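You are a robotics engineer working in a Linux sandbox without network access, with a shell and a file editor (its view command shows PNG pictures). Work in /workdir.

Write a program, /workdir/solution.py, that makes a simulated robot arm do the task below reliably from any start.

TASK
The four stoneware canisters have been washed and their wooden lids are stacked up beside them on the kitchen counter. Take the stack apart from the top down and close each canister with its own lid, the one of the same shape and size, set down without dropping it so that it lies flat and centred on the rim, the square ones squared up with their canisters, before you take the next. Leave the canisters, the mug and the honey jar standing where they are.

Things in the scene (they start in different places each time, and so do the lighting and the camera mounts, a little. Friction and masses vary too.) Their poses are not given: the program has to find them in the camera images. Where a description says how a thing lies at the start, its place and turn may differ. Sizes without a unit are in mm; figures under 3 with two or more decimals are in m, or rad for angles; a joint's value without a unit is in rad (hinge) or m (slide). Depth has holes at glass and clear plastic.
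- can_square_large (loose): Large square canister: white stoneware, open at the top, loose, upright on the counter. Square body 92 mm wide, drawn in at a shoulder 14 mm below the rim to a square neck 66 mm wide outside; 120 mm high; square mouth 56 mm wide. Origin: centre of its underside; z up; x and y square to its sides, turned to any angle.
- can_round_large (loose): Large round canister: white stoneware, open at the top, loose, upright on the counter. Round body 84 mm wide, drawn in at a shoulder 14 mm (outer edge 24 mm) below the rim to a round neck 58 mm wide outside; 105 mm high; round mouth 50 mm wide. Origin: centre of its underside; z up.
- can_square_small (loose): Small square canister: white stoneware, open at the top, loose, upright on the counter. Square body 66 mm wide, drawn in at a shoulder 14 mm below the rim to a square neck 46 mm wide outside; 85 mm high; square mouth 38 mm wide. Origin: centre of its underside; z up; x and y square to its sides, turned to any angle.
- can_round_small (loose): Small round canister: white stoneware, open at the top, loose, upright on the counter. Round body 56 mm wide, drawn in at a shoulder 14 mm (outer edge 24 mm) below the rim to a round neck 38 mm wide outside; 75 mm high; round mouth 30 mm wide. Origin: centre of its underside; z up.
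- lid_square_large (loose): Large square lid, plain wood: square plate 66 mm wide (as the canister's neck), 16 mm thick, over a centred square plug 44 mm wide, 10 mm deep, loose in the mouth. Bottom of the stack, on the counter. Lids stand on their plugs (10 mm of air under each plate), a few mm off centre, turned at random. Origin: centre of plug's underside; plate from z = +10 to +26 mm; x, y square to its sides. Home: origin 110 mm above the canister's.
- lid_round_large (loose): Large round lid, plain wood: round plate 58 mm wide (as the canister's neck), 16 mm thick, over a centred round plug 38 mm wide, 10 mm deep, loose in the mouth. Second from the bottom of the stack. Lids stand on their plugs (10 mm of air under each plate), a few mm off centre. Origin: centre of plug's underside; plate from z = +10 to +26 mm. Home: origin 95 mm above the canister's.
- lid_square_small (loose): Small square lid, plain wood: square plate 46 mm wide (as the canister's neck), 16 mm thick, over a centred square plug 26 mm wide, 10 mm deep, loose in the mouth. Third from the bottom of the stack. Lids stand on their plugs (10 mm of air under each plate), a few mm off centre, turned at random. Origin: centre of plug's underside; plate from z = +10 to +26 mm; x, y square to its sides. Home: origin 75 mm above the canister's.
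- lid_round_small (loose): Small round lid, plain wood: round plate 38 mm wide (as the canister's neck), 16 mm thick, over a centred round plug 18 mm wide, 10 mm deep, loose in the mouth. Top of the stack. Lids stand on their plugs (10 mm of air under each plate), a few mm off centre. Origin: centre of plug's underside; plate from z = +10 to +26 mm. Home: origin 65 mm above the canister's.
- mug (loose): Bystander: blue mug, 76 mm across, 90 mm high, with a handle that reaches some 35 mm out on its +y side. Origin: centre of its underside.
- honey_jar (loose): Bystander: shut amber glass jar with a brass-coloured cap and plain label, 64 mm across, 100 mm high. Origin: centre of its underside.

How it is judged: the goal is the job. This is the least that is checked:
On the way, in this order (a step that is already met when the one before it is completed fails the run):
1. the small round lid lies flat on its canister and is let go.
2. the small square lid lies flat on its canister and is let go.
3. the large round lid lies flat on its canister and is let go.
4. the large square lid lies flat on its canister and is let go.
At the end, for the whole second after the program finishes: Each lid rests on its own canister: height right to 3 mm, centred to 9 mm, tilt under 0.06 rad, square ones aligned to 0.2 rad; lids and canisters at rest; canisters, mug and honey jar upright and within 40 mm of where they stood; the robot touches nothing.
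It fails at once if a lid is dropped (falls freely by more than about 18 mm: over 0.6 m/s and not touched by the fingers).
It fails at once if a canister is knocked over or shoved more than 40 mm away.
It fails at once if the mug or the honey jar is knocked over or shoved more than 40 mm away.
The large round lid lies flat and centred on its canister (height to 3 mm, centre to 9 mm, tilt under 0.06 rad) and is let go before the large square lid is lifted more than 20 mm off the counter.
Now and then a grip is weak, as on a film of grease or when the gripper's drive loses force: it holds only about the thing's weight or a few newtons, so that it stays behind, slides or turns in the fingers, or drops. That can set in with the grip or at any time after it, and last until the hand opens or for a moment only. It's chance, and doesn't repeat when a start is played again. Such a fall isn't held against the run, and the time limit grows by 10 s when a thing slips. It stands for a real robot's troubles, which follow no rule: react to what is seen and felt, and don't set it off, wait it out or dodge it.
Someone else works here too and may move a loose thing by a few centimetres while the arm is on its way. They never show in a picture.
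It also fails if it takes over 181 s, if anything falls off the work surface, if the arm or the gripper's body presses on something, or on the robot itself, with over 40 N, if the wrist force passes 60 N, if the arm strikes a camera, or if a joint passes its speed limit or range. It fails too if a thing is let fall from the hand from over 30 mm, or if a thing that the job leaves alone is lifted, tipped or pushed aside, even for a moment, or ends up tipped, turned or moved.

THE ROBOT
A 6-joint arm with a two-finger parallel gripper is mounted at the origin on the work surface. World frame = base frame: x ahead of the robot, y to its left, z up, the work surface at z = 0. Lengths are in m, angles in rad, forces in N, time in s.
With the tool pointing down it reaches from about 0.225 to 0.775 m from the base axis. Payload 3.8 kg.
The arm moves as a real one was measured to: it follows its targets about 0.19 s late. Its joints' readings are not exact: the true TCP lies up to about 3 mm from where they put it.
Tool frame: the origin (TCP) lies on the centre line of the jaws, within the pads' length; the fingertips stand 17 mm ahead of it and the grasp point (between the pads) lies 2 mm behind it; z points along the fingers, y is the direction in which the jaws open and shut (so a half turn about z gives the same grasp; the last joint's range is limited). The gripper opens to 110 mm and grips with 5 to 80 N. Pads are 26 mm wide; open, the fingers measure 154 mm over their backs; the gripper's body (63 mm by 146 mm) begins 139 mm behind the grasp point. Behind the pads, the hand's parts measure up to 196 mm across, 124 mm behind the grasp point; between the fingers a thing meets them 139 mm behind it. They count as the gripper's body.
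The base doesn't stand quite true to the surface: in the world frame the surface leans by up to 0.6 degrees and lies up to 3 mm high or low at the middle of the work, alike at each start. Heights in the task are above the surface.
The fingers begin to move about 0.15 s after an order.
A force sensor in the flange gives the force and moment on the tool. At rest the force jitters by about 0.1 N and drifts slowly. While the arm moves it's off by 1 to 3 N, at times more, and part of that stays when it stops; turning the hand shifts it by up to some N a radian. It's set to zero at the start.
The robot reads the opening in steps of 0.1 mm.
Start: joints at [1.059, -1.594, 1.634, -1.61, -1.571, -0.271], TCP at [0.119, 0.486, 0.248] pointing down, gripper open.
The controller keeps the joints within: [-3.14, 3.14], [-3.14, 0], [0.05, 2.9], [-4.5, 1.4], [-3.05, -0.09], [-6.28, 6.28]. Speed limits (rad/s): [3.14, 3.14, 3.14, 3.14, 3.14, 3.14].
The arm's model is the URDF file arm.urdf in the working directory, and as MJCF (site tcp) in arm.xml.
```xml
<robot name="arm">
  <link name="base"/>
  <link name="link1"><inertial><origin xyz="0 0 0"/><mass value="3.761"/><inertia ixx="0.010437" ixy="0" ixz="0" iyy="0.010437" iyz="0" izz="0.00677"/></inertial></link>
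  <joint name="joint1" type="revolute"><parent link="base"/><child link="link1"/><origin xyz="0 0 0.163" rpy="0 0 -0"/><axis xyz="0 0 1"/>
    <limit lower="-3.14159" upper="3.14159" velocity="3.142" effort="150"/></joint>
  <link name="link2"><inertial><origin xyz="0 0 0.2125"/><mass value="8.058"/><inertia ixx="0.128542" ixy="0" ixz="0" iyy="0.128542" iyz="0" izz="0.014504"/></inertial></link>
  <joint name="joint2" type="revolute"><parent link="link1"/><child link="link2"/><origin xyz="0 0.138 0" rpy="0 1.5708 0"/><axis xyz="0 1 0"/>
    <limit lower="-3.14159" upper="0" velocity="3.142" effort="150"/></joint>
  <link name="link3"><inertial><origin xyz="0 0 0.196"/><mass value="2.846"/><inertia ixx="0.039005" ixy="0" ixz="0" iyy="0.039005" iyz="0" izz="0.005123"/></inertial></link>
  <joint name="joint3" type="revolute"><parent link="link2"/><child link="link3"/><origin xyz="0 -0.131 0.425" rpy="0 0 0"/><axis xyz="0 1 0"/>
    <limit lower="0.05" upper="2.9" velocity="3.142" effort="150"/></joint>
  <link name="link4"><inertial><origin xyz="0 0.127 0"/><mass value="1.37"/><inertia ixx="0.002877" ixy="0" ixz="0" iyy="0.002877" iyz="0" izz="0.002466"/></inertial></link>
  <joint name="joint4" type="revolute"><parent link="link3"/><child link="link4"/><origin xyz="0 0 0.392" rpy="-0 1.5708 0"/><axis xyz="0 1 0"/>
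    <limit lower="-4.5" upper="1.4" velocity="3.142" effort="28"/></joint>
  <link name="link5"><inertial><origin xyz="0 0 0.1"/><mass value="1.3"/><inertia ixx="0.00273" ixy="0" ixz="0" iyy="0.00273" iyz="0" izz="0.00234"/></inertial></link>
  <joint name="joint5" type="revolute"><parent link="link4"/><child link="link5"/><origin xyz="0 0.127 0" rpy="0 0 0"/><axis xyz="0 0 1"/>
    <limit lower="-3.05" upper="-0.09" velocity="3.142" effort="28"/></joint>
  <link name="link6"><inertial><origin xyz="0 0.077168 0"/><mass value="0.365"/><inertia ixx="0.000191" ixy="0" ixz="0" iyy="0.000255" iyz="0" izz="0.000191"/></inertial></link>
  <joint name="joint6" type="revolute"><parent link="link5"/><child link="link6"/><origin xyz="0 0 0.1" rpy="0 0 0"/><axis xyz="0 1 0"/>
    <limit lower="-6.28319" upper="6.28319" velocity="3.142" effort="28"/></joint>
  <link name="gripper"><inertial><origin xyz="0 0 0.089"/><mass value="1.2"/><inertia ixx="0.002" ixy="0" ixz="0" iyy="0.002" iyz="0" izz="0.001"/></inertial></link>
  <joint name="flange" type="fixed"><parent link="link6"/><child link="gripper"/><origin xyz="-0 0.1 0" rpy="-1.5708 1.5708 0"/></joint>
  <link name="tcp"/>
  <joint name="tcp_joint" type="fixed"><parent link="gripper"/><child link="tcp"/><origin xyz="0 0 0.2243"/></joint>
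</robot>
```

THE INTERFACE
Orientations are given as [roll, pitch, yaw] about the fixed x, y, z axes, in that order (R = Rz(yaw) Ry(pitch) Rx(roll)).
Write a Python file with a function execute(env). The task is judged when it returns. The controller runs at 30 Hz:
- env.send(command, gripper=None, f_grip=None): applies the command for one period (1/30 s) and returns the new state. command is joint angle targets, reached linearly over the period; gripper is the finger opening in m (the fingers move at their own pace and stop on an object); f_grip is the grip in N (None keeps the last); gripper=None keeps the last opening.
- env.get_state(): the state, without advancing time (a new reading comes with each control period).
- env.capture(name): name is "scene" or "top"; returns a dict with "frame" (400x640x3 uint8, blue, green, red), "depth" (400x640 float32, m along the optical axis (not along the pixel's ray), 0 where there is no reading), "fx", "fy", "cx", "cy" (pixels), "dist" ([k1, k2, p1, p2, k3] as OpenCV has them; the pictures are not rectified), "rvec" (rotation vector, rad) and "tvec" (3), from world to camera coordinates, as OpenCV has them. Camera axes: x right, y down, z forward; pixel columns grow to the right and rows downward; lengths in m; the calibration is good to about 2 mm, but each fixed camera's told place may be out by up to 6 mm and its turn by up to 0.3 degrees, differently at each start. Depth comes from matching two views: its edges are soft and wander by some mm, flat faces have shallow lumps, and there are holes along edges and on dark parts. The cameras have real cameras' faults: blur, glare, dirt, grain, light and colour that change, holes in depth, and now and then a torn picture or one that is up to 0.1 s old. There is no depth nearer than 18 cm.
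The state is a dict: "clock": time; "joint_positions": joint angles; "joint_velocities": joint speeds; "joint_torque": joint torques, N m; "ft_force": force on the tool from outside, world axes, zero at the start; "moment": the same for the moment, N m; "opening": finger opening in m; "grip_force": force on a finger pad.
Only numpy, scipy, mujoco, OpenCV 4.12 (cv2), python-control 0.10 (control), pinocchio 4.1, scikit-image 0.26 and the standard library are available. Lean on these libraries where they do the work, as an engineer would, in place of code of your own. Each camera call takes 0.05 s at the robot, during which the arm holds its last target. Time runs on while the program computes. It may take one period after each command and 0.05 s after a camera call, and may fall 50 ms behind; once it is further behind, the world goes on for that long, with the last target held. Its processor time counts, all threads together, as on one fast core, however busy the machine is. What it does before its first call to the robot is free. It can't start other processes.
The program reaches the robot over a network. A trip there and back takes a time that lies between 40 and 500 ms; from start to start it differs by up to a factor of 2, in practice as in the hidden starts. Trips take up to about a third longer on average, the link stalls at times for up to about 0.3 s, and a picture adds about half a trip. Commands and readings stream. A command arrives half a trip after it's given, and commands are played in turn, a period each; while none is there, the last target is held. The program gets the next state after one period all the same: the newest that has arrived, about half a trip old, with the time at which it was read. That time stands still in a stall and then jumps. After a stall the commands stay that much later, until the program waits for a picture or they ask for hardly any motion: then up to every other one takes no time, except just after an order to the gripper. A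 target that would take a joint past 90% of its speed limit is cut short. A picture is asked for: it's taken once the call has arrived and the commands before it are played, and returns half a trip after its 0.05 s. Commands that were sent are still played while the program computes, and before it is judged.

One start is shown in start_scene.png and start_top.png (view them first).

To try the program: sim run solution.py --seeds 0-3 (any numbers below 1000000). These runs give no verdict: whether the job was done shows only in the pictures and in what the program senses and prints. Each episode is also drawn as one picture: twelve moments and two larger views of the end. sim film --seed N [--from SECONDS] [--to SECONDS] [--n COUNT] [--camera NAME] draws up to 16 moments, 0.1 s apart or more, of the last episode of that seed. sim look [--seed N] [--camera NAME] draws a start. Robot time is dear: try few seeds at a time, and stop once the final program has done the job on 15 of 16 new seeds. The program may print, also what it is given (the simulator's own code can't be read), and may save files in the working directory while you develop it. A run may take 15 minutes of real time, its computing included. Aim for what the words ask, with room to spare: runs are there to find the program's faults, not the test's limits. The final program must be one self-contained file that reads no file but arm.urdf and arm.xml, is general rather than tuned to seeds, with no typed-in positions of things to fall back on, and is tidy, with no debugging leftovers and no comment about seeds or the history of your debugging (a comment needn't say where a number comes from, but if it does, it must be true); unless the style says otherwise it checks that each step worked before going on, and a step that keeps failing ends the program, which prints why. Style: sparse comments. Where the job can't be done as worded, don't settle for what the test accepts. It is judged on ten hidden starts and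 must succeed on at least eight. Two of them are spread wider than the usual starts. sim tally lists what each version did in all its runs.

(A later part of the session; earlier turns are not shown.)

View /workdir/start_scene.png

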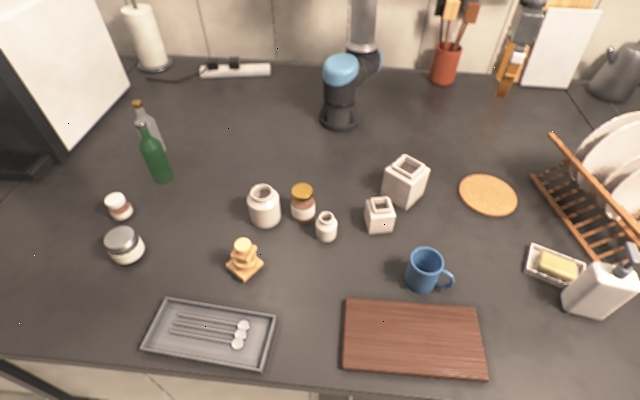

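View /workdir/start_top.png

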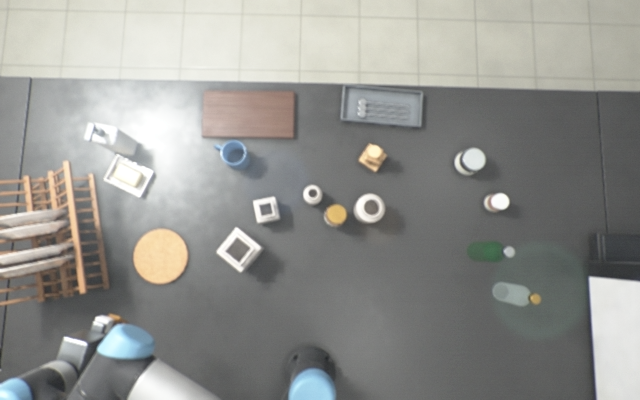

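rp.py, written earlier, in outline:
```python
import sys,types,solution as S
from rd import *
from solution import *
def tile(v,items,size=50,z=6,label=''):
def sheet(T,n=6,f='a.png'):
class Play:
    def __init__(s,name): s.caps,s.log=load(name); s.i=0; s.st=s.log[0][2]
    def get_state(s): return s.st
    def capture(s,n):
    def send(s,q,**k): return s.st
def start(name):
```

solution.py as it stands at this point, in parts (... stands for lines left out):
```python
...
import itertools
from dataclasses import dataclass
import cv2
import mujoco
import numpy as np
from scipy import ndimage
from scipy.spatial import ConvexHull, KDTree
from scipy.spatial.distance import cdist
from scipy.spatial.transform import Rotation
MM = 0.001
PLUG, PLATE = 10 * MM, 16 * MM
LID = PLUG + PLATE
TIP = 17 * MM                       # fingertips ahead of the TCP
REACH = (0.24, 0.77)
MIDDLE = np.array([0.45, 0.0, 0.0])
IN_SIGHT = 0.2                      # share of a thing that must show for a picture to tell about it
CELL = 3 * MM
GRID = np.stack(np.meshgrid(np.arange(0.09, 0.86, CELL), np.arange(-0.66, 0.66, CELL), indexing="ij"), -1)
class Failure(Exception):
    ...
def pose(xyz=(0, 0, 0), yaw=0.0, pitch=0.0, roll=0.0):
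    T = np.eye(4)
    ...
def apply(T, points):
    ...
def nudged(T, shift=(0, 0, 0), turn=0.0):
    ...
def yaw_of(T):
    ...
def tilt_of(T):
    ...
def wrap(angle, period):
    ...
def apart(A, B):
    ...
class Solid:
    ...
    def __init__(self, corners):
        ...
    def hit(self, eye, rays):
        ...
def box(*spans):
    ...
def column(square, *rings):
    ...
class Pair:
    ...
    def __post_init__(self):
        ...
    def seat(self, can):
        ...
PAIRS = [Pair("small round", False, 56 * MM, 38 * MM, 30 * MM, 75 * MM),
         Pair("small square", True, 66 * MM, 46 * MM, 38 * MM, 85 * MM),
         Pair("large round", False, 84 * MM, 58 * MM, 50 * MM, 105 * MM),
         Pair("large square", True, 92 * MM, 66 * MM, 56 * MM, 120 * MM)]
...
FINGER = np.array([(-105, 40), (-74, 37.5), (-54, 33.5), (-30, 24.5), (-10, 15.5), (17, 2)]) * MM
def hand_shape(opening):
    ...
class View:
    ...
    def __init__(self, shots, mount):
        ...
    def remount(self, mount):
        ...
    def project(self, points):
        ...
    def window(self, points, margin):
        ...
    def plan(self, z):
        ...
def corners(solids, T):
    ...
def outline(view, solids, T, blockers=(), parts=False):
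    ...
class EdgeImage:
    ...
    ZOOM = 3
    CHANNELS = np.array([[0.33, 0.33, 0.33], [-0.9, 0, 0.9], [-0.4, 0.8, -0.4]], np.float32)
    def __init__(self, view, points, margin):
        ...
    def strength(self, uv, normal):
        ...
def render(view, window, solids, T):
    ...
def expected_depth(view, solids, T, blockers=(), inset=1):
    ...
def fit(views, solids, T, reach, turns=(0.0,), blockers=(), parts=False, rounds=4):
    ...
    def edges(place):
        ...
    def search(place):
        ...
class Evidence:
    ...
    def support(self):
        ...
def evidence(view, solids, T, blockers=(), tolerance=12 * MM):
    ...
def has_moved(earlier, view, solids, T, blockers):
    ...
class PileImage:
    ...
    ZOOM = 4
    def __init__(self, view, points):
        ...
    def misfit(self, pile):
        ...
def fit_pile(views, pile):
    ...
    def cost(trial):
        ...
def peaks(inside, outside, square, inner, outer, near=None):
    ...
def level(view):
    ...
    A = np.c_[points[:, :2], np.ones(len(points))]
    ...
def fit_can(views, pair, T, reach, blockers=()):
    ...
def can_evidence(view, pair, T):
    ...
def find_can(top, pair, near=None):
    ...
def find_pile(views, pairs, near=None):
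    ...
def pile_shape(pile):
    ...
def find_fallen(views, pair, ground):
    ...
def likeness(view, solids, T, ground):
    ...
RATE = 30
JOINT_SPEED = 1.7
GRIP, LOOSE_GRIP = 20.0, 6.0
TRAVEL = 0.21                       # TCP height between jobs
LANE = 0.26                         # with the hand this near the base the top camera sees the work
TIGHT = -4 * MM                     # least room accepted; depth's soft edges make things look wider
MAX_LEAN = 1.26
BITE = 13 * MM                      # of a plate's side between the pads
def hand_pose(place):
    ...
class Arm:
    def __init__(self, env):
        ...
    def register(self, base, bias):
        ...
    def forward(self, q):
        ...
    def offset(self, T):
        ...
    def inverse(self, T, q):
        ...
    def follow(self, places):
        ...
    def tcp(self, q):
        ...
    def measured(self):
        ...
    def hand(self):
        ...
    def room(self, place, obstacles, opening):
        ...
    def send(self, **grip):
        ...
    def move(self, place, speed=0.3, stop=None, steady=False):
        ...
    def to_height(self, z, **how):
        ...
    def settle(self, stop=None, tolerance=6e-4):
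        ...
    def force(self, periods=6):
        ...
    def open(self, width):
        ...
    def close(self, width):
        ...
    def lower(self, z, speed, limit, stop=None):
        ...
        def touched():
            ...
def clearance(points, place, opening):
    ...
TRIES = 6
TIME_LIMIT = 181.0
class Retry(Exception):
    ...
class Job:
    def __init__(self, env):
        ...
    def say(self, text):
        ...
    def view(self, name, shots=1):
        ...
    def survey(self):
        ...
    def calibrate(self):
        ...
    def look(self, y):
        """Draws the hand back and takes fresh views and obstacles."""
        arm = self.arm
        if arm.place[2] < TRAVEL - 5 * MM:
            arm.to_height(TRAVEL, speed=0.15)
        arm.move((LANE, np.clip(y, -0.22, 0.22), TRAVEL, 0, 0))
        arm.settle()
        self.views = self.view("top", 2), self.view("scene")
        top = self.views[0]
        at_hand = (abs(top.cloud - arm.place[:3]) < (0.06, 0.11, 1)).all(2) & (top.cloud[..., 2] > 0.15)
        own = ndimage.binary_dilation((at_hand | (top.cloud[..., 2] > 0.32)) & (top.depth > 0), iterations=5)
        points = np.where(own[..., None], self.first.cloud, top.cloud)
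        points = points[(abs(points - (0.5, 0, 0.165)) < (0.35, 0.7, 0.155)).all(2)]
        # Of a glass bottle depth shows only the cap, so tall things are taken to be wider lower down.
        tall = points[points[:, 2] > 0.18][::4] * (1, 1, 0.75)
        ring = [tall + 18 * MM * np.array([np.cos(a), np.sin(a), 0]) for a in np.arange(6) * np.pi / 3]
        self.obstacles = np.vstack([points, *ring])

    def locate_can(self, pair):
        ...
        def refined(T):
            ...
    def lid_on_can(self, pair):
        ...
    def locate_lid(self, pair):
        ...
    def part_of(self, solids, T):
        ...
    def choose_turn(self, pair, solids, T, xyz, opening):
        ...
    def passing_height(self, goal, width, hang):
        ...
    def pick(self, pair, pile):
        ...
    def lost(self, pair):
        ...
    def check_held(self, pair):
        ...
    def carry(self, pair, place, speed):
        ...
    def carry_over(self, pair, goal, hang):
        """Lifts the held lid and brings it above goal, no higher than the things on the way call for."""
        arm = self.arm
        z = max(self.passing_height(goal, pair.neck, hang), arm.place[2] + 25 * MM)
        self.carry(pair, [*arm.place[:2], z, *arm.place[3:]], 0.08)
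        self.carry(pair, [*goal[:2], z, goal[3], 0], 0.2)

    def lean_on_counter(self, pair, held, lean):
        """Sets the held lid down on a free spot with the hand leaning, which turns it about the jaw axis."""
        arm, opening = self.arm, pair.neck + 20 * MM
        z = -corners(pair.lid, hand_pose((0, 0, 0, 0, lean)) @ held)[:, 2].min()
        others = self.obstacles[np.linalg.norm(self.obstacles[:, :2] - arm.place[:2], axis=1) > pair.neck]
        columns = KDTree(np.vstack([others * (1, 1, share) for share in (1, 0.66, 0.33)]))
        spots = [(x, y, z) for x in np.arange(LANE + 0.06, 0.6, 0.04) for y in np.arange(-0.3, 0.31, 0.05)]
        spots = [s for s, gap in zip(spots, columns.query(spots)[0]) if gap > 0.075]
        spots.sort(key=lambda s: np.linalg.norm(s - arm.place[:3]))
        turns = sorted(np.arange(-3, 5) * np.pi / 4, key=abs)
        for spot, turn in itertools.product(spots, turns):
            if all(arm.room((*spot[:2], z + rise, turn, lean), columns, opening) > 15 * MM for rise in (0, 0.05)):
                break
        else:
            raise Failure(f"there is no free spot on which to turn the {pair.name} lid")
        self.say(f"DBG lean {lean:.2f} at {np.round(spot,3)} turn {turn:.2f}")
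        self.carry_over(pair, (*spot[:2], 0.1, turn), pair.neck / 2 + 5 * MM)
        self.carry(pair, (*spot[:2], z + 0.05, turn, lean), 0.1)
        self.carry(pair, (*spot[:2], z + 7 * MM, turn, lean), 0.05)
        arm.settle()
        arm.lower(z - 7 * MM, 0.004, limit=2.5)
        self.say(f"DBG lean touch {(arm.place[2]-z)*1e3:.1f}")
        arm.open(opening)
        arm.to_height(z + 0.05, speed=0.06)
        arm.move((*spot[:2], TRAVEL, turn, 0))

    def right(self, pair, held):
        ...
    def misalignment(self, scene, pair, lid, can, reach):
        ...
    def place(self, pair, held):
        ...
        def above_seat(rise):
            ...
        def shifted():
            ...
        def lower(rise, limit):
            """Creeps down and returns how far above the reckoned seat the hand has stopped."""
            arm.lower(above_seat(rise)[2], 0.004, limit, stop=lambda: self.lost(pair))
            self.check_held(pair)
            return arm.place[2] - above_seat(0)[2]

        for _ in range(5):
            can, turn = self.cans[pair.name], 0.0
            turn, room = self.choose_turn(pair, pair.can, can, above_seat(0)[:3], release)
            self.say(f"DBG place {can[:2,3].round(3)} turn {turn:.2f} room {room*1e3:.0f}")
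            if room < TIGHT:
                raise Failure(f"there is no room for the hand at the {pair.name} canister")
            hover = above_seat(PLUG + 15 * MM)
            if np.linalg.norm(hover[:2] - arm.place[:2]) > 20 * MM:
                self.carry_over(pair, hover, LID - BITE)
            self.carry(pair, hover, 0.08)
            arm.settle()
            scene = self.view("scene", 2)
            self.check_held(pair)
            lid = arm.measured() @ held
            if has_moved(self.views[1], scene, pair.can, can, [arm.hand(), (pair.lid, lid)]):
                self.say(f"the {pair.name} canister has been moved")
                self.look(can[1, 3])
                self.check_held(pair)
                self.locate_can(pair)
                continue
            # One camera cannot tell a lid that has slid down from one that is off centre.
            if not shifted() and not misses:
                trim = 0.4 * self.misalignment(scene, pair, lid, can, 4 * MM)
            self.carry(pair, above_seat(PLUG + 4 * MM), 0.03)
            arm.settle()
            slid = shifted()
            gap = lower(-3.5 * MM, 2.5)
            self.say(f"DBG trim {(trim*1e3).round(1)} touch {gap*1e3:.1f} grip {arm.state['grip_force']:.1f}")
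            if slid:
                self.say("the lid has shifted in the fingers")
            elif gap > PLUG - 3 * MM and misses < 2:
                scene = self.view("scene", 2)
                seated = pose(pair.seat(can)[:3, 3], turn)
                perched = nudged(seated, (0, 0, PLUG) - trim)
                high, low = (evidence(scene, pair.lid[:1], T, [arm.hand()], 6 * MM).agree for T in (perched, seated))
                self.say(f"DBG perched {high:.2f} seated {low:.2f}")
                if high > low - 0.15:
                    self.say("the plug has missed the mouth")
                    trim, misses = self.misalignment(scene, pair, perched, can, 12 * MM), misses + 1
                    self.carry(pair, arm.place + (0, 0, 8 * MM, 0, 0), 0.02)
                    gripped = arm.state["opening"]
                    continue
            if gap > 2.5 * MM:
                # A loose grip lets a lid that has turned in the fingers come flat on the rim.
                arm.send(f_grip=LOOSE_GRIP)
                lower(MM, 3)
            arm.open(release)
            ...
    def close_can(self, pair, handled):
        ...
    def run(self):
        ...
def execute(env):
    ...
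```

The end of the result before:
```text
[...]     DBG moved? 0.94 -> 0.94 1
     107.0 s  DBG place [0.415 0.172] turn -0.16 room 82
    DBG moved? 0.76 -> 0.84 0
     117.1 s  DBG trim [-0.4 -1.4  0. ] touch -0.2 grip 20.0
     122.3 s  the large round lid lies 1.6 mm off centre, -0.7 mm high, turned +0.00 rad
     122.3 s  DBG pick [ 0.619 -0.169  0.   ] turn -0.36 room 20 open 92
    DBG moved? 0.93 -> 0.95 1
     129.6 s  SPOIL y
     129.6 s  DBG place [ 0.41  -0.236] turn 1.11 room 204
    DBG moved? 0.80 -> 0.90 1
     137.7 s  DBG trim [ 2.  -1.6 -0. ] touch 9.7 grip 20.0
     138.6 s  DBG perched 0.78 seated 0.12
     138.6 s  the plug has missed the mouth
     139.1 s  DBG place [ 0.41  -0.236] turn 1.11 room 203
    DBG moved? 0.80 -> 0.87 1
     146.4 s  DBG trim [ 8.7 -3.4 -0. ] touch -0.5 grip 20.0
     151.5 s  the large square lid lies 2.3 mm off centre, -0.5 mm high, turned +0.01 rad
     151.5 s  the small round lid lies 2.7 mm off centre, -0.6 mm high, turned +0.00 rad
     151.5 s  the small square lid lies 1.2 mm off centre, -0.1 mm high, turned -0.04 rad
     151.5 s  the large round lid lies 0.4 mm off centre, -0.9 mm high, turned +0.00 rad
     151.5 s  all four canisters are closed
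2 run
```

```bash
cd /workdir; python - <<'E'
s=open('solution.py').read()
def rep(a,b,n=1):
    global s
    assert s.count(a)>=1,a
    s=s.replace(a,b)
rep('''        arm.move((LANE, np.clip(y, -0.22, 0.22), TRAVEL, 0, 0))''','''        near_base = [T[1, 3] for T in (self.pile[0][1], *self.cans.values()) if T[0, 3] < LANE + 0.08]
        y = min(np.linspace(-0.22, 0.22, 9), key=lambda at: (sum(abs(t - 1.5 * at) < 0.2 for t in near_base), abs(at - y)))
        arm.move((LANE, y, TRAVEL, 0, 0))''')
rep('''"""Draws the hand back and takes fresh views and obstacles."""''','''"""Draws the hand back, to about y if it hides nothing there, and takes fresh views and obstacles."""''')
rep('''            if not shifted() and not misses:
                trim = 0.4 * self.misalignment(scene, pair, lid, can, 4 * MM)
            self.carry(pair, above_seat(PLUG + 4 * MM), 0.03)
            arm.settle()
''','''            if not shifted():
                if not misses:
                    trim = 0.4 * self.misalignment(scene, pair, lid, can, 4 * MM)
                self.carry(pair, above_seat(PLUG + 4 * MM), 0.03)
                arm.settle()
''')
rep('''                lower(MM, 3)
''','''                gap = lower(MM, 3)
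            if gap > BITE + MM:
                self.say("the lid hangs askew; setting it down to grip it afresh")
                arm.send(f_grip=GRIP)
                return self.lean_on_counter(pair, held, 0.0, doubt=25 * MM)
''')
rep("def lean_on_counter(self, pair, held, lean):","def lean_on_counter(self, pair, held, lean, doubt=7 * MM):")
rep("z + 7 * MM, turn, lean)","z + doubt, turn, lean)")
open('solution.py','w').write(s)
E
cat > t15.py <<'E'
from rp import *
import os
W=[];N=0
for n in sorted(os.listdir('data')):
  if n[0]!='r': continue
  caps,log=load(n[1:])
  for a,b in zip(caps,caps[1:]):
    if a['name']==b['name'] and b['s']['clock']-a['s']['clock']<.8:
        N+=1; f=[cv2.GaussianBlur(cv2.cvtColor(c['frame'],6).astype(np.float32),(0,0),1.5) for c in(a,b)]
        f[1]*=f[0].mean()/f[1].mean(); r=abs(f[0]-f[1]).mean(1); m=(a['depth']>0)&(b['depth']>0)
        W.append((np.sort(r)[-8]/np.median(r),np.sort(r)[-8],(abs(a['depth']-b['depth'])[m]>.03).mean(),n,a,b))
W.sort(key=lambda w:-w[1]); print(N,[(round(float(w[1]),1),round(w[2],3),w[3],w[4]['name']) for w in W[:12]])
cv2.imwrite('a.png',np.vstack([np.hstack([w[4]['frame'],w[5]['frame'],cv2.absdiff(w[4]['frame'],w[5]['frame'])*3]) for w in W[:3]]))
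E
python t15.py | sed 's/np.float..//g'
cat > dev5.py <<'E'
import sys
sys.path.insert(0,'/workdir')
import solution as S, pickle, numpy as np
def execute(env):
    out=[dict(env.capture(n),name=n) for n in ['top']*3+['scene']*3]
    pickle.dump(out,open('/workdir/data/s_%.5f.pkl'%abs(out[0]['rvec'][0]),'wb')); print('%.5f'%abs(out[0]['rvec'][0]))
E
sim run dev5.py --seeds 100-129 | grep -E '^ +[0-9]' | tr -d '\n'
cat > t16.py <<'E'
from rp import *
import glob,pickle,io,contextlib
class E:
    def __init__(s,d): s.d=d
    def get_state(s): return dict(clock=0,joint_positions=np.array([1.059,-1.594,1.634,-1.61,-1.571,-0.271]))
    def capture(s,n): return s.d.pop(0)
T=[]
for f in sorted(glob.glob('data/s_*')):
    j=Job(E(pickle.load(open(f,'rb')))); b=io.StringIO()
    try:
        with contextlib.redirect_stdout(b): j.survey()
    except Retry as w: print(f,w,b.getvalue()); continue
    print(f[7:14],b.getvalue().replace('\n',' ').replace('np.float64','').replace('0.0 s  DBG','').strip(),np.array([can_evidence(j.views[0],p,j.cans[p.name]).agree for p in PAIRS]),np.array([can_evidence(j.views[1],p,j.cans[p.name]).support for p in PAIRS]))
    v=j.views[0]; im=np.clip(v.frame,0,255).astype(np.uint8)
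    for k,(s,U) in enumerate([(p.can,j.cans[p.name]) for p in PAIRS]+[pile_shape(j.pile)]):
        for uv in outline(v,s,U)[1]: cv2.circle(im,tuple(np.round(uv).astype(int)),0,[(0,0,255),(255,0,0),(0,200,0),(255,0,255),(255,255,0)][k],-1)
    T.append(im[90:310,130:520])
sheet(T,5,'b.png')
E
OMP_NUM_THREADS=1 python t16.py
```

View /workdir/a.png

View /workdir/b.png

```text
210 [(55.2, (0.005), 'r2.1349', 'top'), (42.3, (0.004), 'r2.1958', 'top'), (41.8, (0.004), 'r2.1958', 'top'), (41.7, (0.004), 'r2.1958', 'top'), (41.1, (0.004), 'r2.1958', 'top'), (40.3, (0.004), 'r2.1958', 'top'), (39.8, (0.001), 'r2.1958', 'scene'), (39.7, (0.005), 'r2.1349', 'top'), (39.3, (0.004), 'r2.1349', 'top'), (39.0, (0.005), 'r2.1349', 'top'), (38.9, (0.001), 'r2.1958', 'scene'), (38.6, (0.005), 'r2.1349', 'top')]
    2.13443    2.16386    2.12100    2.14576    2.17447    2.15160    2.10674    2.14992    2.17588    2.19531    2.14890    2.14484    2.16065    2.13404    2.18739    2.13165    2.13916    2.14215    2.12047    2.14399    2.15008    2.12863    2.12606    2.15854    2.13474    2.13233    2.14933    2.16139    2.17612    2.127322.10674 shifts [[0.8, 2.2], [4.4, 3.4], [-0.8, 0.7], [1.7, -0.7]] DBG pile [(0.77), (0.43)] [0.75 0.69 0.76 0.74] [0.88 0.85 0.91 0.92]
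2.12047 shifts [[-3.9, -5.8], [-3.8, -6.7], [-3.3, -5.6], [-3.0, -3.9]] DBG pile [(0.87)] [0.76 0.73 0.68 0.8 ] [0.95 0.93 0.98 0.91]
2.12100 shifts [[-9.7, -5.7], [-8.6, -4.2], [-10.7, -3.9], [-9.7, -4.2]] DBG pile [(0.87)] [0.81 0.75 0.88 0.82] [0.96 0.94 0.93 0.93]
2.12606 shifts [[7.5, 2.9], [6.2, 5.7], [3.8, 1.2], [4.7, 5.1]] DBG pile [(0.8)] [0.93 0.68 0.66 0.81] [0.93 0.95 0.92 0.93]
2.12732 shifts [[5.0, -9.5], [5.5, -6.3], [6.4, -6.6], [4.7, -5.2]] DBG pile [(0.88)] [0.95 0.61 0.69 0.72] [0.89 0.94 0.94 0.88]
2.12863 shifts [[0.5, 10.1], [1.1, 12.7], [0.7, 11.9], [1.6, 9.4]] DBG pile [(0.91)] [0.89 0.87 0.74 0.72] [0.97 0.94 0.96 0.9 ]
2.13165 shifts [[0.2, -10.4], [-1.7, -7.5], [1.5, -8.1], [0.9, -8.1]] DBG pile [(0.91)] [0.92 0.68 0.88 0.83] [0.94 0.94 0.95 0.96]
2.13233 shifts [[-3.9, -3.9], [-3.1, -3.1], [-0.7, -3.7], [-2.4, -5.1]] DBG pile [(0.83), (0.39)] [0.89 0.77 0.74 0.81] [0.94 0.92 0.97 0.94]
2.13404 shifts [[-10.6, -1.6], [-9.0, 0.1], [-9.6, -4.6], [-8.8, -4.9]] DBG pile [(0.94)] [0.62 0.73 0.79 0.79] [0.95 0.94 0.95 0.93]
2.13443 shifts [[2.2, 9.8], [3.4, 10.5], [1.7, 8.3], [1.5, 7.2]] DBG pile [(0.82)] [0.67 0.62 0.83 0.79] [0.96 0.91 0.98 0.91]
2.13474 shifts [[-8.7, 10.9], [-8.8, 5.6], [-11.3, 7.3], [-8.4, 11.8]] DBG pile [(0.81)] [0.71 0.85 0.76 0.81] [0.89 0.85 0.92 0.9 ]
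2.13916 shifts [[-1.3, -8.9], [-0.8, -3.7], [-2.9, -3.4], [-1.6, -5.5]] DBG pile [(0.9), (0.49)] [0.84 0.78 0.82 0.81] [0.83 0.93 0.99 0.97]
2.14215 shifts [[-5.4, -5.0], [-5.7, -6.6], [-7.1, -6.5], [-5.8, -7.1]] DBG pile [(0.85)] [0.74 0.7  0.73 0.75] [0.96 0.97 0.98 0.96]
2.14399 shifts [[-3.4, -10.9], [-4.4, -11.8], [-3.1, -11.3], [-1.6, -9.8]] DBG pile [(0.85)] [0.83 0.8  0.82 0.82] [0.93 0.93 0.95 0.93]
2.14484 shifts [[-1.9, 5.8], [-4.4, 7.8], [-4.8, 6.7], [-5.1, 7.7]] DBG pile [(0.95)] [0.66 0.81 0.82 0.74] [0.91 0.93 0.96 0.9 ]
2.14576 shifts [[-6.7, -17.0], [-7.9, -15.8], [-8.9, -17.6], [-6.5, -18.3]] DBG pile [(0.8)] [0.68 0.68 0.79 0.76] [0.93 0.98 0.97 0.9 ]
2.14890 shifts [[9.1, 4.0], [11.8, 0.4], [9.2, 2.8], [9.0, 3.9]] DBG pile [(0.87)] [0.64 0.67 0.73 0.79] [0.89 0.92 0.97 0.93]
2.14933 shifts [[-3.8, 9.6], [-1.8, 7.3], [-0.2, 10.0], [-0.9, 8.6]] DBG pile [(0.85)] [0.66 0.67 0.85 0.66] [0.92 0.92 0.93 0.95]
2.14992 shifts [[1.8, 5.1], [2.1, 2.2], [1.1, 4.9], [3.7, 5.9]] DBG pile [(0.82)] [0.79 0.59 0.83 0.84] [0.93 0.87 0.93 0.94]
2.15008 shifts [[-2.4, 5.1], [-1.5, 2.8], [-2.9, 4.9], [-1.4, 4.5]] DBG pile [(0.89)] [0.62 0.68 0.7  0.75] [0.87 0.91 0.88 0.97]
2.15160 shifts [[-14.3, -13.3], [-18.1, -10.5], [-19.1, -13.4], [-16.3, -10.8]] DBG pile [(0.85)] [0.83 0.74 0.78 0.64] [0.91 0.95 0.93 0.88]
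2.15854 shifts [[-2.9, -3.4], [-7.0, 0.3], [-5.6, -3.9], [-6.2, -4.8]] DBG pile [(0.9)] [0.88 0.66 0.67 0.68] [0.92 0.88 0.93 0.94]
2.16065 shifts [[0.2, -9.3], [1.0, -9.0], [0.7, -9.6], [1.2, -9.3]] DBG pile [(0.83)] [0.82 0.79 0.79 0.8 ] [0.97 0.92 0.96 0.95]
2.16139 shifts [[-12.0, -0.8], [-13.5, -2.7], [-11.0, -2.8], [-10.5, -5.0]] DBG pile [(0.84)] [0.8  0.66 0.81 0.83] [0.95 0.95 0.95 0.94]
2.16386 shifts [[-2.9, 2.5], [2.2, 3.0], [-0.2, 1.2], [2.3, -1.7]] DBG pile [(0.87)] [0.73 0.57 0.75 0.82] [0.91 0.92 0.92 0.87]
2.17447 shifts [[5.9, 0.4], [4.0, 0.2], [7.0, -0.4], [7.5, -3.0]] DBG pile [(0.88)] [0.88 0.71 0.74 0.74] [0.94 0.92 0.97 0.92]
2.17588 shifts [[-5.9, 2.9], [-6.6, 5.3], [-4.3, 5.8], [-3.9, 4.2]] DBG pile [(0.89)] [0.89 0.83 0.77 0.65] [0.88 0.95 0.95 0.94]
2.17612 shifts [[-8.2, 5.2], [-6.3, 5.8], [-4.8, 3.6], [-6.4, 5.0]] DBG pile [(0.9)] [0.86 0.78 0.85 0.73] [0.99 0.55 0.97 0.97]
2.18739 shifts [[0.3, 14.1], [-1.0, 10.7], [-1.7, 11.8], [0.0, 12.9]] DBG pile [(0.92)] [0.8  0.68 0.8  0.64] [0.99 0.93 0.86 0.93]
2.19531 shifts [[3.4, 16.8], [2.3, 14.7], [1.3, 15.1], [4.3, 18.4]] DBG pile [(0.78)] [0.84 0.74 0.71 0.67] [0.93 0.85 0.81 0.9 ]
```

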